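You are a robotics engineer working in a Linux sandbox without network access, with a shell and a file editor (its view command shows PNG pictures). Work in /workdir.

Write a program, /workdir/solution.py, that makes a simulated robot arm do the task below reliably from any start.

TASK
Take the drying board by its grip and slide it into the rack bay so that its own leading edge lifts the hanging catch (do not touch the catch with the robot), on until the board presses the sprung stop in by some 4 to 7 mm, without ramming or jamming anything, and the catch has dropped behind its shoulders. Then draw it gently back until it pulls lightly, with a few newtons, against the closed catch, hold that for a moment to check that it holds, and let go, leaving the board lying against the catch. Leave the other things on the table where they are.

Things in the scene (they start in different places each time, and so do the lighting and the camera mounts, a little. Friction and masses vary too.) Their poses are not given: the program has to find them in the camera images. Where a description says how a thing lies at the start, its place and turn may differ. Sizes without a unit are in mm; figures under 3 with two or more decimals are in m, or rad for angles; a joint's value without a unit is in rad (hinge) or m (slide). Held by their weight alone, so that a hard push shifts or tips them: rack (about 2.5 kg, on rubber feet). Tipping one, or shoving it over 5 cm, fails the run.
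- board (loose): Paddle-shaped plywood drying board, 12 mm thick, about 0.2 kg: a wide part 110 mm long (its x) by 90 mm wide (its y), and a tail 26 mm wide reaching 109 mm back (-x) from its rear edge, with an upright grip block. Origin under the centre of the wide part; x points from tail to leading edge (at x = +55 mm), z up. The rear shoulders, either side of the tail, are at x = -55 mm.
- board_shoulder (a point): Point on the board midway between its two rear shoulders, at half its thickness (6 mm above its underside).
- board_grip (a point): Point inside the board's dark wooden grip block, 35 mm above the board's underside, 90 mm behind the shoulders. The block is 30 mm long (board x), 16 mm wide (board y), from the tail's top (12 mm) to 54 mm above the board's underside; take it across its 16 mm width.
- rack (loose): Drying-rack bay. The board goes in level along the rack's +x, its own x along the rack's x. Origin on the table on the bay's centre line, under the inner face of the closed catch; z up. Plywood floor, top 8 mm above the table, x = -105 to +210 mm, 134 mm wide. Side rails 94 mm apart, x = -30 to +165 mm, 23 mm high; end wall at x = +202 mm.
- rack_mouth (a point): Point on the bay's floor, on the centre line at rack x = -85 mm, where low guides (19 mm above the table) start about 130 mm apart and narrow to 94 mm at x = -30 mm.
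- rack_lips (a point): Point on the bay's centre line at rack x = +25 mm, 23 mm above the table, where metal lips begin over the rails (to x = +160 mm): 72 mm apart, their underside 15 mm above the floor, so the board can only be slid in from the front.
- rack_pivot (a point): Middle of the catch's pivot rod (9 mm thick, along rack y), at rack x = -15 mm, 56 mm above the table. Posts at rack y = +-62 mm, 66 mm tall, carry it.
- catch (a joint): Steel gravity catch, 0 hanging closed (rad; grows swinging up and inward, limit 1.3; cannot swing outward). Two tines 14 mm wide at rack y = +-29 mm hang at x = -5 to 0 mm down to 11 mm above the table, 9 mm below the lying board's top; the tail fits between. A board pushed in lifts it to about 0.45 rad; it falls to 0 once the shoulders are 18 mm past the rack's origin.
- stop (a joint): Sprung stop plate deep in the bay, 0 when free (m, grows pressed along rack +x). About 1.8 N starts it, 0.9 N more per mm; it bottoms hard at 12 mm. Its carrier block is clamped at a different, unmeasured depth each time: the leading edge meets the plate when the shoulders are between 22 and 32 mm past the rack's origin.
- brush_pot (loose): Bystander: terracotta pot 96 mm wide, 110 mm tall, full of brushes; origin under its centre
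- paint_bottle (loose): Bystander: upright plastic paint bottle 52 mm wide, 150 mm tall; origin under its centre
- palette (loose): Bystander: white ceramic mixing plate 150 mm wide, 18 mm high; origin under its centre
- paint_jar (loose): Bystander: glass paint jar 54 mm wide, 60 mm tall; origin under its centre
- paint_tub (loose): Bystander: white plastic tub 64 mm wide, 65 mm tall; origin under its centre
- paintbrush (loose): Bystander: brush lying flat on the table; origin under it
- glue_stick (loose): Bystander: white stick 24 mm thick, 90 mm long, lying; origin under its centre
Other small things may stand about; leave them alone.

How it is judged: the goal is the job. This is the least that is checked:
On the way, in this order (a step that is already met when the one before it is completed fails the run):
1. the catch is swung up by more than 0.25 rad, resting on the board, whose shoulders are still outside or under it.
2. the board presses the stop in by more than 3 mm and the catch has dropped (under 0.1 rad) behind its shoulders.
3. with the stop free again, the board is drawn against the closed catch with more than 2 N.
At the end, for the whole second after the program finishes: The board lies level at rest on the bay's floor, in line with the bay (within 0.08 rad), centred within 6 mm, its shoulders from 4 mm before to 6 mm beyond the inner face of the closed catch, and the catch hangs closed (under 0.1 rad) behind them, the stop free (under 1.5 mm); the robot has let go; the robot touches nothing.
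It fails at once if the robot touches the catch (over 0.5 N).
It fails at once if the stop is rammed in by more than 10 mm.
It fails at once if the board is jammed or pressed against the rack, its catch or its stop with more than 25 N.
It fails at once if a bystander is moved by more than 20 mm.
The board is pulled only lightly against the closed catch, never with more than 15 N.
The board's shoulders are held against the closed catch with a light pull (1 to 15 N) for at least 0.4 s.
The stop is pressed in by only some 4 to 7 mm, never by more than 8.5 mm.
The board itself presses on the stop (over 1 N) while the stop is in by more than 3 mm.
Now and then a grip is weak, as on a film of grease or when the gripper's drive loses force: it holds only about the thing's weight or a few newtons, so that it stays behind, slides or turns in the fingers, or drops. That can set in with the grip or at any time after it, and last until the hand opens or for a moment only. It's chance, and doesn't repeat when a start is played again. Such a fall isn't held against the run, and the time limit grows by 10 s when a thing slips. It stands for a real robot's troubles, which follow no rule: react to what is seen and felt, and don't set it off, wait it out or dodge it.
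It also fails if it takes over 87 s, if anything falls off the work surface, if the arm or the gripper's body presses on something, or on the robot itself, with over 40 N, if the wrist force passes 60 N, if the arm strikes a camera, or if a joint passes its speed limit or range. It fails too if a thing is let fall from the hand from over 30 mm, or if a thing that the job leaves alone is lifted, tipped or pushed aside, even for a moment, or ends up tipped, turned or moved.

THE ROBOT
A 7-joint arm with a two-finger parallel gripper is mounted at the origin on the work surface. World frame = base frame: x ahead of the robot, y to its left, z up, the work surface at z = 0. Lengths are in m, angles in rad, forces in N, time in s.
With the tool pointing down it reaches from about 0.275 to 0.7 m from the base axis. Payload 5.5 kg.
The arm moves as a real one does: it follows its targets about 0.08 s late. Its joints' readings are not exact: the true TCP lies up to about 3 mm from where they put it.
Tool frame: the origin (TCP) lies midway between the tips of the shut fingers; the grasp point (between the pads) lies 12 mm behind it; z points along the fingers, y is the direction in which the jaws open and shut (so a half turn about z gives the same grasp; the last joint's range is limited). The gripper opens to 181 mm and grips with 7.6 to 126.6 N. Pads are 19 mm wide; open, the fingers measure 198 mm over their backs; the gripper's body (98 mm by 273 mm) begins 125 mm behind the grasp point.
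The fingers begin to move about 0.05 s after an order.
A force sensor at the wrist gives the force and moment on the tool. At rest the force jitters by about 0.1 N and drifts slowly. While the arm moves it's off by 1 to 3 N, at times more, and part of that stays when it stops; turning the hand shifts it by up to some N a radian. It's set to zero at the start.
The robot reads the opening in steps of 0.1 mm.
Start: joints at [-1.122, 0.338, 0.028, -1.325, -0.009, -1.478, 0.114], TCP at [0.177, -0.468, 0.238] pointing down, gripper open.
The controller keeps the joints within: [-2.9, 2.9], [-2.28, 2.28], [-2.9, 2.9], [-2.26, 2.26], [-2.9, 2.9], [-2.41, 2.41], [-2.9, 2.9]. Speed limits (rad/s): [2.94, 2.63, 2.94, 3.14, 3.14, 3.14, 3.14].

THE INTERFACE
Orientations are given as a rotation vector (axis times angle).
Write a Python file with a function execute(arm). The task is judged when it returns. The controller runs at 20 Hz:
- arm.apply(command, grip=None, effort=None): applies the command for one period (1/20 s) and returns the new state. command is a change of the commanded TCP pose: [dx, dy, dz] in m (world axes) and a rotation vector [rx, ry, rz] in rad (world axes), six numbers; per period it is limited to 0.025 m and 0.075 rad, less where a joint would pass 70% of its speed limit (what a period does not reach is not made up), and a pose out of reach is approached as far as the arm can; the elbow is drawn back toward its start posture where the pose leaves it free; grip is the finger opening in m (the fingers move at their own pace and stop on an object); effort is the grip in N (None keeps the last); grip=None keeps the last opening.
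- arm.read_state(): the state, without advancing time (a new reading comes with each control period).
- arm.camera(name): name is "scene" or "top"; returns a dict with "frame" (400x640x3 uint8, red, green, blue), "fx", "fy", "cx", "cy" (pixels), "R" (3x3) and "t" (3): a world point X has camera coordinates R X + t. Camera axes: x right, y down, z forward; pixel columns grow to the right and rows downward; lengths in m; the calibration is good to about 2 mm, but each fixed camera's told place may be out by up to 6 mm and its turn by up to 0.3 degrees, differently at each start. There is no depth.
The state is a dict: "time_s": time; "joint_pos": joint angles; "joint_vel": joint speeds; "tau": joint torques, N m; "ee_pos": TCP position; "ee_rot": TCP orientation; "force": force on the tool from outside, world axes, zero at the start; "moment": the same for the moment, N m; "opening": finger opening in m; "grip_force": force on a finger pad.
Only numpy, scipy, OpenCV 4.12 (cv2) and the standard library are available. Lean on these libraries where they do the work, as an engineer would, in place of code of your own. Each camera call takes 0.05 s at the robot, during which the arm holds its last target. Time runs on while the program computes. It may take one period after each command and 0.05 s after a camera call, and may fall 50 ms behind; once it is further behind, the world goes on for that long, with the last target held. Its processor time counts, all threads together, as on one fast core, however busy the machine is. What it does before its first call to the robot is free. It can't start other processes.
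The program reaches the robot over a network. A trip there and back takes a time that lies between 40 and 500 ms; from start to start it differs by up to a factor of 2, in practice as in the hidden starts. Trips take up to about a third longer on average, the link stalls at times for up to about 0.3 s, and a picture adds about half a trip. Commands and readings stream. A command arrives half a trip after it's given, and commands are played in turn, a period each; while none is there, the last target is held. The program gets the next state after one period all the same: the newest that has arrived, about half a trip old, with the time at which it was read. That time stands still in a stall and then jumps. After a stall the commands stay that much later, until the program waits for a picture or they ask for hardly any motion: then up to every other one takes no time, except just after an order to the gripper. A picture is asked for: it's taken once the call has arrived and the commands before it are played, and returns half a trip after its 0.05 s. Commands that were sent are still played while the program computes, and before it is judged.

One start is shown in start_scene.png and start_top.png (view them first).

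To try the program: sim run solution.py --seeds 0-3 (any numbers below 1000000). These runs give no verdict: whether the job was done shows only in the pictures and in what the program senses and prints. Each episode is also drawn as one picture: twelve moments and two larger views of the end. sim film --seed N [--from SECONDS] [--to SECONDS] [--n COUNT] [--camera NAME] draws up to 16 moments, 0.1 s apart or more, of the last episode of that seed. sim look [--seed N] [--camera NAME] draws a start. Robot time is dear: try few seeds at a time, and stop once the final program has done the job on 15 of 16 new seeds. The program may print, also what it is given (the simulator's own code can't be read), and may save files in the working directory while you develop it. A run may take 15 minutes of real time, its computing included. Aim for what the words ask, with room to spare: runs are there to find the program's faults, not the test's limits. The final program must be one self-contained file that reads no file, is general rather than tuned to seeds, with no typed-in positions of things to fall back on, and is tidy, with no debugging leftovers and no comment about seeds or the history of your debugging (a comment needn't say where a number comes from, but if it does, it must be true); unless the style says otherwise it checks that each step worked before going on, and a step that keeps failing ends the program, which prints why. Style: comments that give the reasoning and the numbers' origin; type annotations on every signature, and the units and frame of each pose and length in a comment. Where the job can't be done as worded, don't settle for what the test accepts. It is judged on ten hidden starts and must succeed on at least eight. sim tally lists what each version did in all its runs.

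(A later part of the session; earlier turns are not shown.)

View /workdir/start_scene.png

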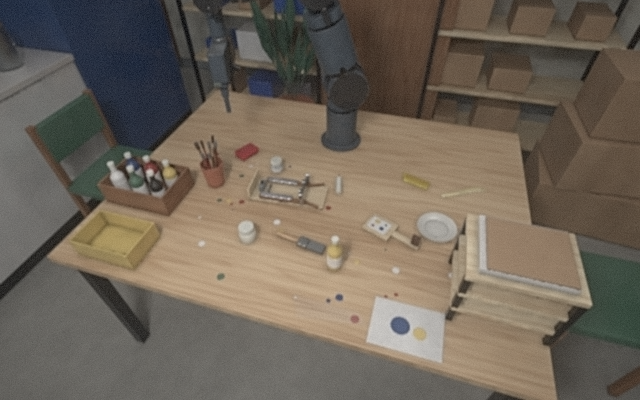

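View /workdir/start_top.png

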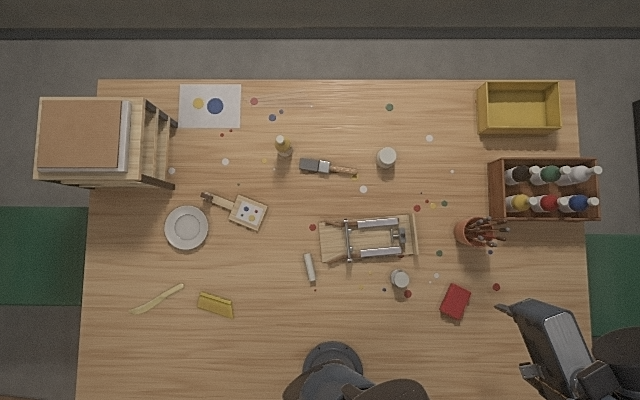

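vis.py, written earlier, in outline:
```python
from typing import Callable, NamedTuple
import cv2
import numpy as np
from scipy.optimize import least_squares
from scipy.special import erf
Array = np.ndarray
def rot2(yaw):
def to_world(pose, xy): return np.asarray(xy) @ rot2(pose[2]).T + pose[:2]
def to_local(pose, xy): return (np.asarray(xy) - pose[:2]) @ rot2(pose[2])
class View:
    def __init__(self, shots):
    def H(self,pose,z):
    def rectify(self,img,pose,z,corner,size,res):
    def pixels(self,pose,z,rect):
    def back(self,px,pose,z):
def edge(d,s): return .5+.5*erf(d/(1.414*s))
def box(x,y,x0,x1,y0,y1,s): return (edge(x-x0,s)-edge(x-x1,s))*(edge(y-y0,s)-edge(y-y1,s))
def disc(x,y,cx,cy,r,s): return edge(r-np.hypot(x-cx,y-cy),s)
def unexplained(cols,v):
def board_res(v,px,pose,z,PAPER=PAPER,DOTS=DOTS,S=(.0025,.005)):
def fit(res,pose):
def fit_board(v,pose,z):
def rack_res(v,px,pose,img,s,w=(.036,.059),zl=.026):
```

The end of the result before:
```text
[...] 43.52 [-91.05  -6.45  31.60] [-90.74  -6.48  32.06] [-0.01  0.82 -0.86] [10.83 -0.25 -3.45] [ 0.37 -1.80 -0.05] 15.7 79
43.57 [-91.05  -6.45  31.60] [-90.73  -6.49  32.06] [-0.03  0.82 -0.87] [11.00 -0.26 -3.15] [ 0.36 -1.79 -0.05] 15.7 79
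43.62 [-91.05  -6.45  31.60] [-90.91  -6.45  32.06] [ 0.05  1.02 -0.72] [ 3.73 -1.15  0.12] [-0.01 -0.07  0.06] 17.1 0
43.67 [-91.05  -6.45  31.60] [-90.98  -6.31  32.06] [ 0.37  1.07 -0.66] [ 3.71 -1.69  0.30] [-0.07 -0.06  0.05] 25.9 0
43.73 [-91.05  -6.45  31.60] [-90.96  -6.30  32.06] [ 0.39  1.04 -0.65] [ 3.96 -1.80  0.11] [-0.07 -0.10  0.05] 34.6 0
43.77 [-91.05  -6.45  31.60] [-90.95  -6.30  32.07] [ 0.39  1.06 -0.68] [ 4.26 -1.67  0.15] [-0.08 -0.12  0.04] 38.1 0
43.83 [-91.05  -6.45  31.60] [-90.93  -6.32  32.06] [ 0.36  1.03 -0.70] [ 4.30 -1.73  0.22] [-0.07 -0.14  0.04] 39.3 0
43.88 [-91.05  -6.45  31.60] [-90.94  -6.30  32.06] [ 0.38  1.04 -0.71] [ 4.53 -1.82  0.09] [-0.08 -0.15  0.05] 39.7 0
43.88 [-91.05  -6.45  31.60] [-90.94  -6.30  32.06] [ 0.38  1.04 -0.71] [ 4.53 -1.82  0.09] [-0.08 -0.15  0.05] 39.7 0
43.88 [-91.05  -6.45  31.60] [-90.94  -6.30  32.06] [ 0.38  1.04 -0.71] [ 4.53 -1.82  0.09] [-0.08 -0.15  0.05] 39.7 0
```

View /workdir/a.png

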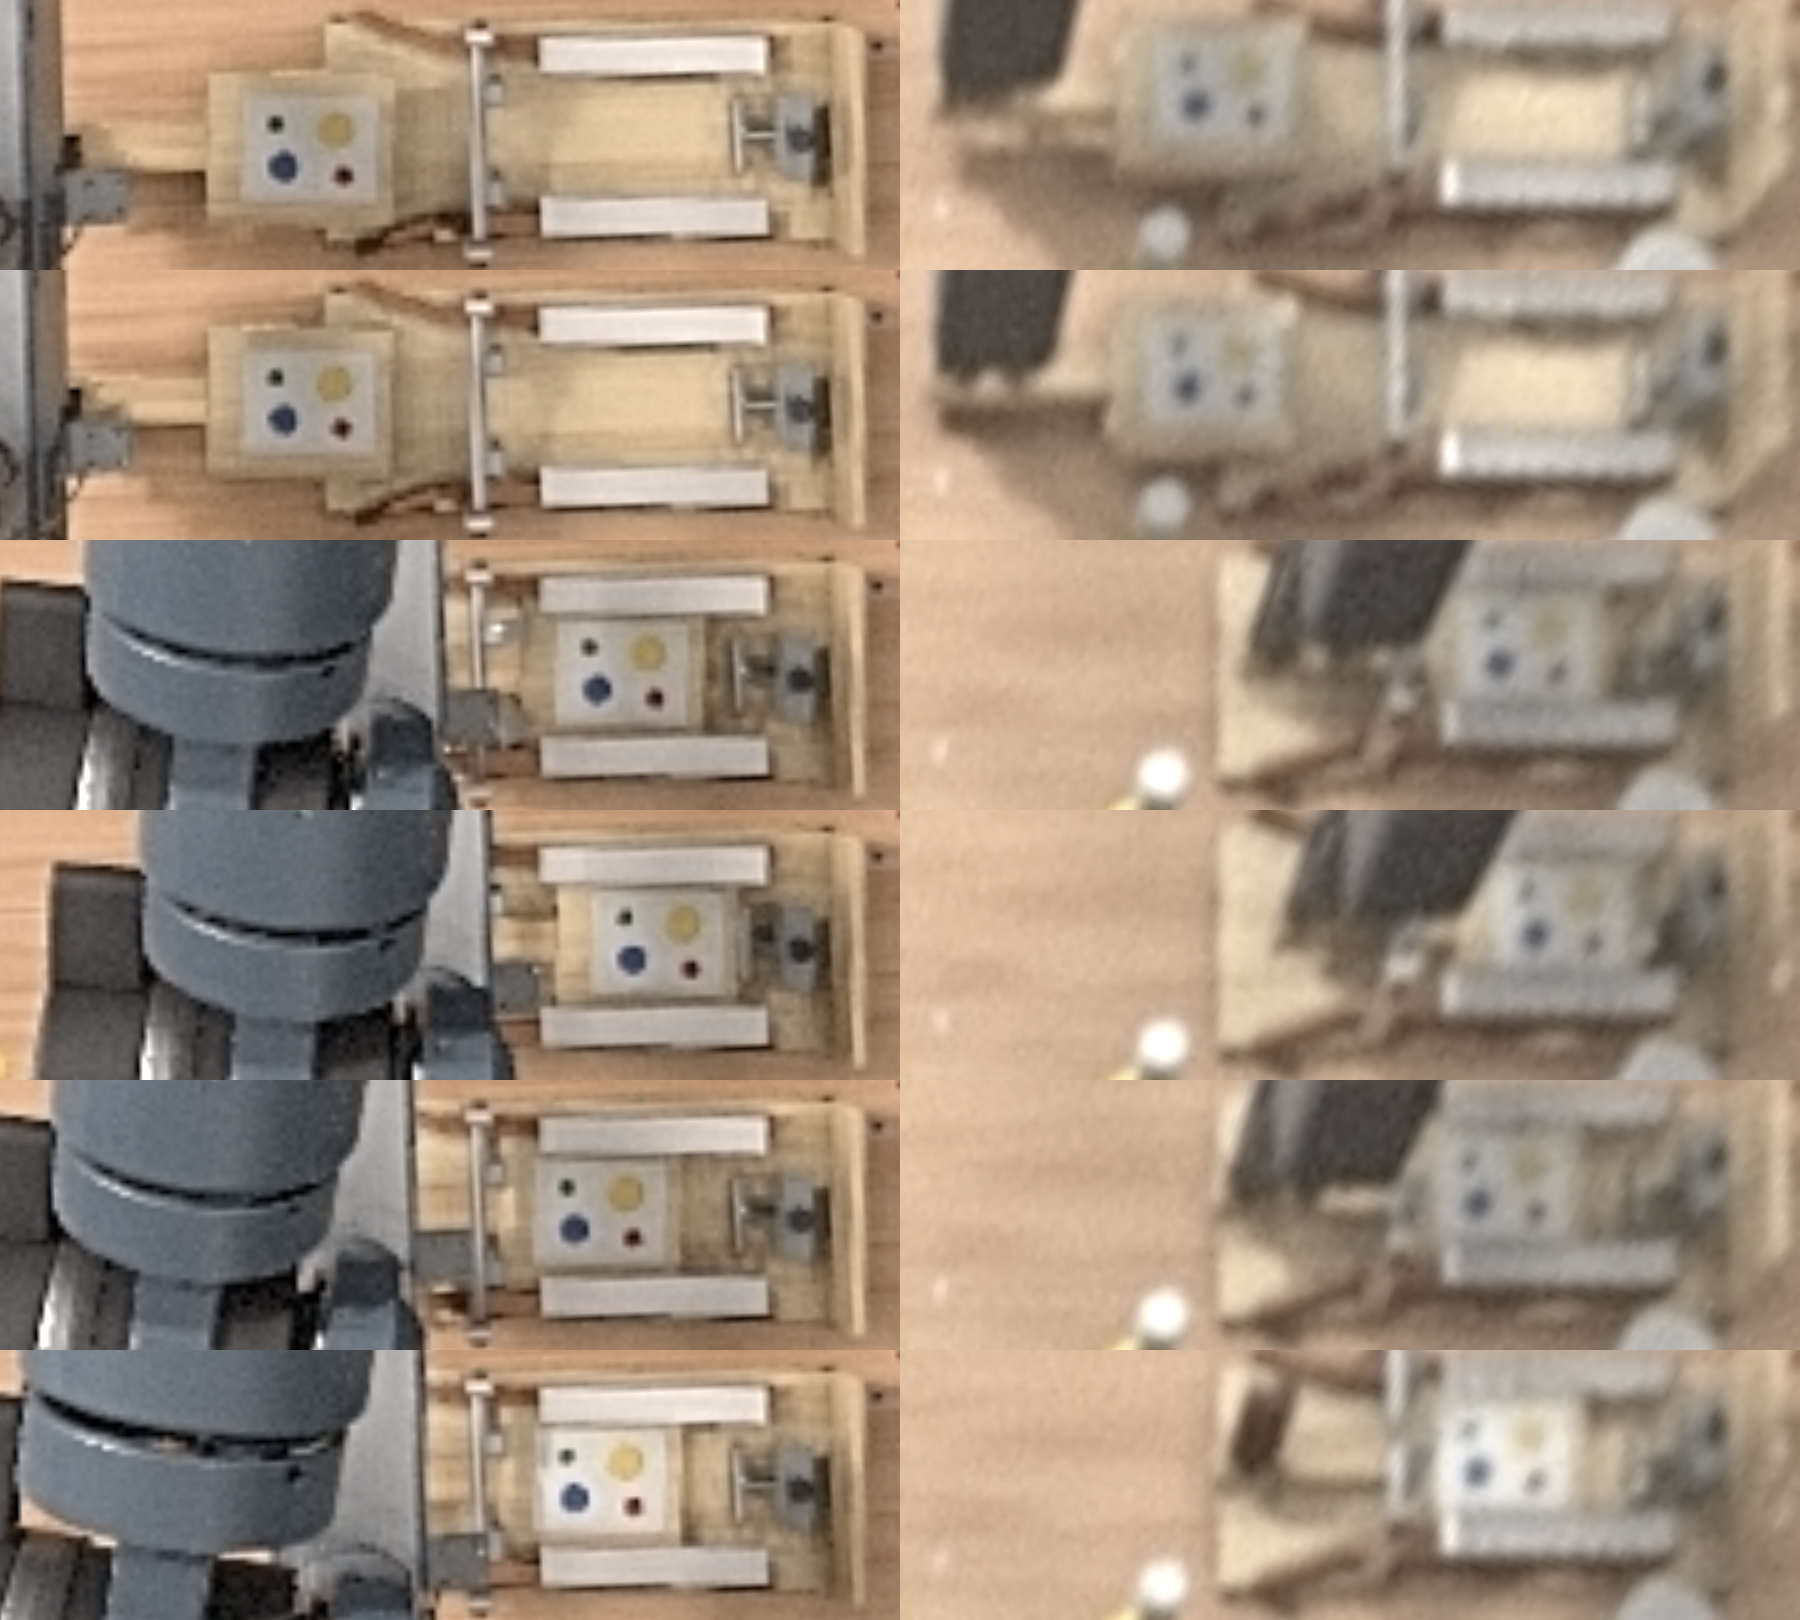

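```bash
cd /workdir; cat > t4.py <<'E'
import vis
from vis import *
import pickle
np.set_printoptions(precision=3,suppress=True,linewidth=150)
P=pickle.load(open('poses2.pkl','rb'))
PAP=[-.0335,.0455,-.0305,.0305]; D=[[-.010,.010,.008],[.025,.015,.005],[-.015,-.015,.0043],[.020,-.012,.0107]]
def fz(v,b,z,reg=(-.046,.050,-.039,.039)):
    px=v.pixels(b,z,reg)
    r=least_squares(lambda p:board_res(v,px,p[:3],p[3],PAP,D,(.00224,.0053)),np.r_[b,z],x_scale=[.001,.001,.01,.01]); return r.x,1-r.cost
for k in range(12):
    d=pickle.load(open('data/g%02d.pkl'%k,'rb')); v=View(d['top'][:1]); print(k,fz(v,P[k][1],.012))
L=pickle.load(open('logs/e00.pkl','rb')); rack=L['rack']
print(fz(View([L['pic'][0][1]]),L['b'],.012))
for j,x,z in ((3,-.12,.042),(4,-.12,.025),(5,.068,.0205),(6,.089,.02),(7,.055,.0205),(8,.055,.02)):
    v=View([L['pic'][j][1]]); b=np.r_[to_world(rack,[x,0.006*(j==3)]),rack[2]]; s=L['s'][L['pic'][j][0]-1][1]
    reg=(-.046,.050,-.039,.039) if j<5 else (-.03,.042,-.027,.027)
    px=v.pixels(b,z,reg); p,c=fit(lambda p:board_res(v,px,p,z,PAP,D,(.00224,.0053)),b)
    print(z,fz(v,b,z,reg),(to_local(rack,p[:2])-[.055,0])*1000,p[2]-rack[2],1-c/2,(to_local(rack,s['ee_pos'][:2])+[.09,0])*1000)
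from scipy.spatial.transform import Rotation as Rot
Q=np.array([s['joint_pos'] for c,s in L['s']])[::5]; X=np.array([s['ee_pos'] for c,s in L['s']])[::5]
for sg in ((1,-1,-1),(1,-1,1)):
    R=Rot.identity(len(Q)); A=[np.tile(np.eye(3),(len(Q),1,1))]
    for j,ax in enumerate('zyzyzyz'):
        R=R*Rot.from_euler(ax,Q[:,j]*({1:sg[0],3:sg[1],5:sg[2]}.get(j,1))); A.append(R.as_matrix())
    M=np.concatenate([A[0][:,:,2:],A[2][:,:,2:],A[3][:,:,:2],A[4][:,:,2:],A[5][:,:,:2],A[6][:,:,::2]],2).reshape(-1,9)
    w=np.linalg.lstsq(M,X.ravel(),rcond=None)[0]; print(w,np.abs(M@w-X.ravel()).max())
print(L['s'][260][1]['joint_pos'],L['s'][260][1]['ee_pos'])
ims=[cv2.resize(L['pic'][j][2]['frame'][90:270,230:430,::-1],None,fx=4,fy=4,interpolation=cv2.INTER_CUBIC) for j in (1,6)]
cv2.imwrite('a.png',np.hstack(ims))
E
python3 t4.py
```

View /workdir/a.png

```text
0 (array([ 0.582,  0.196, -1.648,  0.014]), np.float64(0.9708163118069744))
1 (array([0.361, 0.282, 2.818, 0.007]), np.float64(0.9718436702209766))
2 (array([0.612, 0.148, 0.066, 0.015]), np.float64(0.9778911728060149))
3 (array([ 0.516,  0.146, -2.839,  0.015]), np.float64(0.9677219986046577))
4 (array([0.506, 0.16 , 2.966, 0.006]), np.float64(0.9670237740985784))
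5 (array([0.468, 0.167, 2.516, 0.001]), np.float64(0.9764537592380369))
6 (array([ 0.541,  0.19 , -0.048,  0.013]), np.float64(0.9763362151306528))
7 (array([ 0.585,  0.085, -1.828,  0.001]), np.float64(0.974789194932303))
8 (array([ 0.606,  0.234, -0.127,  0.011]), np.float64(0.9693073354864795))
9 (array([0.648, 0.199, 1.367, 0.01 ]), np.float64(0.9763392685229112))
10 (array([0.432, 0.21 , 1.772, 0.013]), np.float64(0.9691573848913093))
11 (array([ 0.432,  0.16 , -1.575,  0.006]), np.float64(0.9618381255043913))
(array([0.361, 0.282, 2.818, 0.007]), np.float64(0.9718436702209753))
0.042 (array([ 0.642,  0.053, -1.534,  0.048]), np.float64(0.9342175187631059)) [-174.149    6.455] 0.006814466036140887 0.9339120537101295 [-174.486    0.01 ]
0.025 (array([ 0.636,  0.053, -1.53 ,  0.022]), np.float64(0.9079765474758923)) [-174.79    -1.018] 0.010562079501741373 0.9079184918788653 [-174.937   -8.353]
0.0205 (array([ 0.643, -0.136, -1.53 ,  0.014]), np.float64(0.9706785729364518)) [13.457 -0.53 ] 0.010377341617788138 0.9704094406987953 [12.645 -6.533]
0.02 (array([ 0.643, -0.157, -1.519,  0.019]), np.float64(0.9660804159642723)) [34.718 -0.341] 0.021641638699523735 0.9660675919027029 [34.1   -6.731]
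0.0205 (array([ 0.642, -0.122, -1.528,  0.02 ]), np.float64(0.9784473227601742)) [ 0.015 -0.604] 0.012047421948579107 0.9784473216460351 [-0.729 -6.479]
0.02 (array([ 0.641, -0.122, -1.535,  0.023]), np.float64(0.9617736687296441)) [ 0.239 -1.218] 0.00576292402662304 0.9617127142436296 [-1.07  -5.878]
[ 0.193  0.425  0.011 -0.039  0.351  0.016 -0.016 -0.015  0.306] 0.018532854791716513
[-0.18   0.422  0.007 -0.035  0.339 -0.12  -0.02   0.032 -0.061] 0.017980240415409576
[ 0.23   0.77   0.3   -1.137 -0.218 -1.258 -1.084] [0.634 0.199 0.05 ]
```

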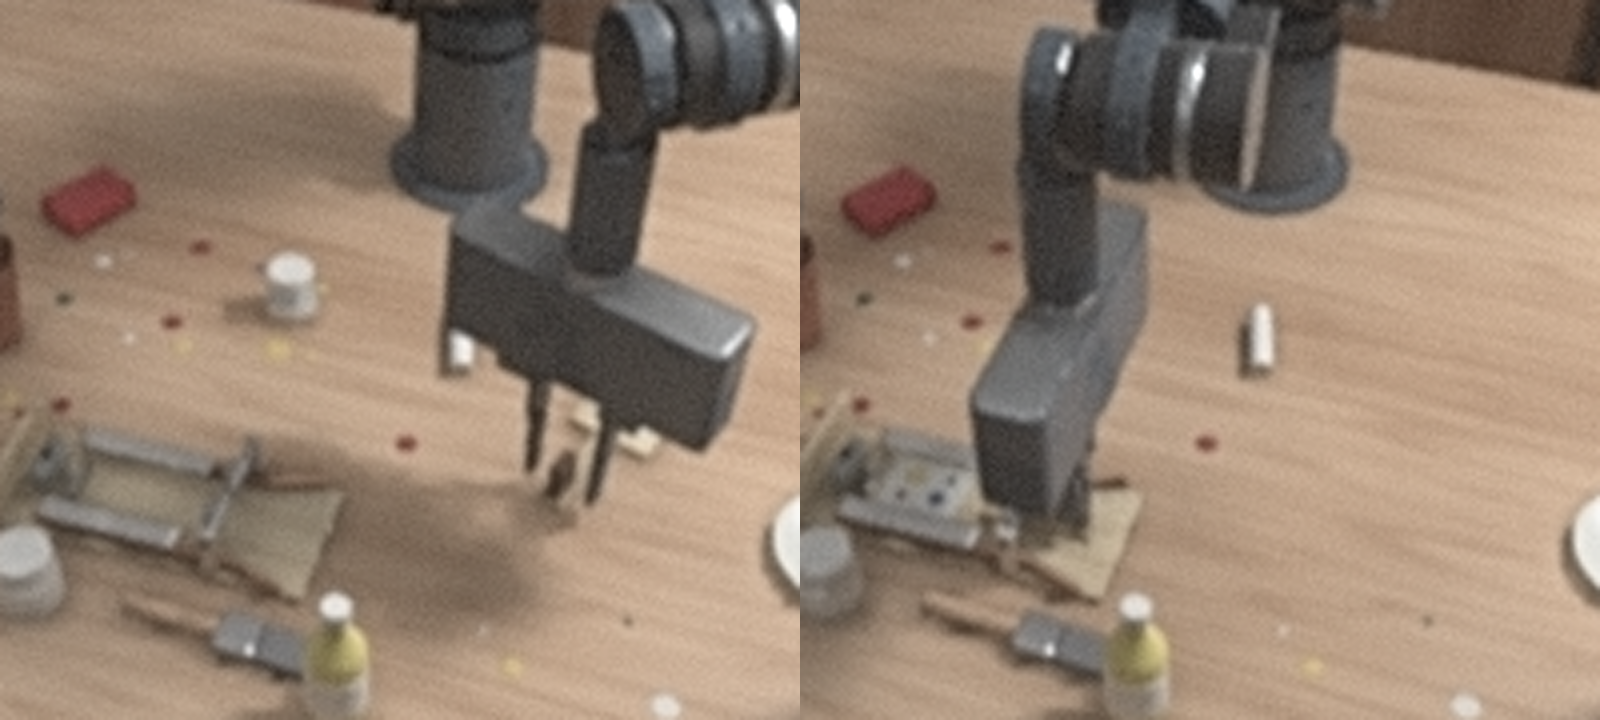

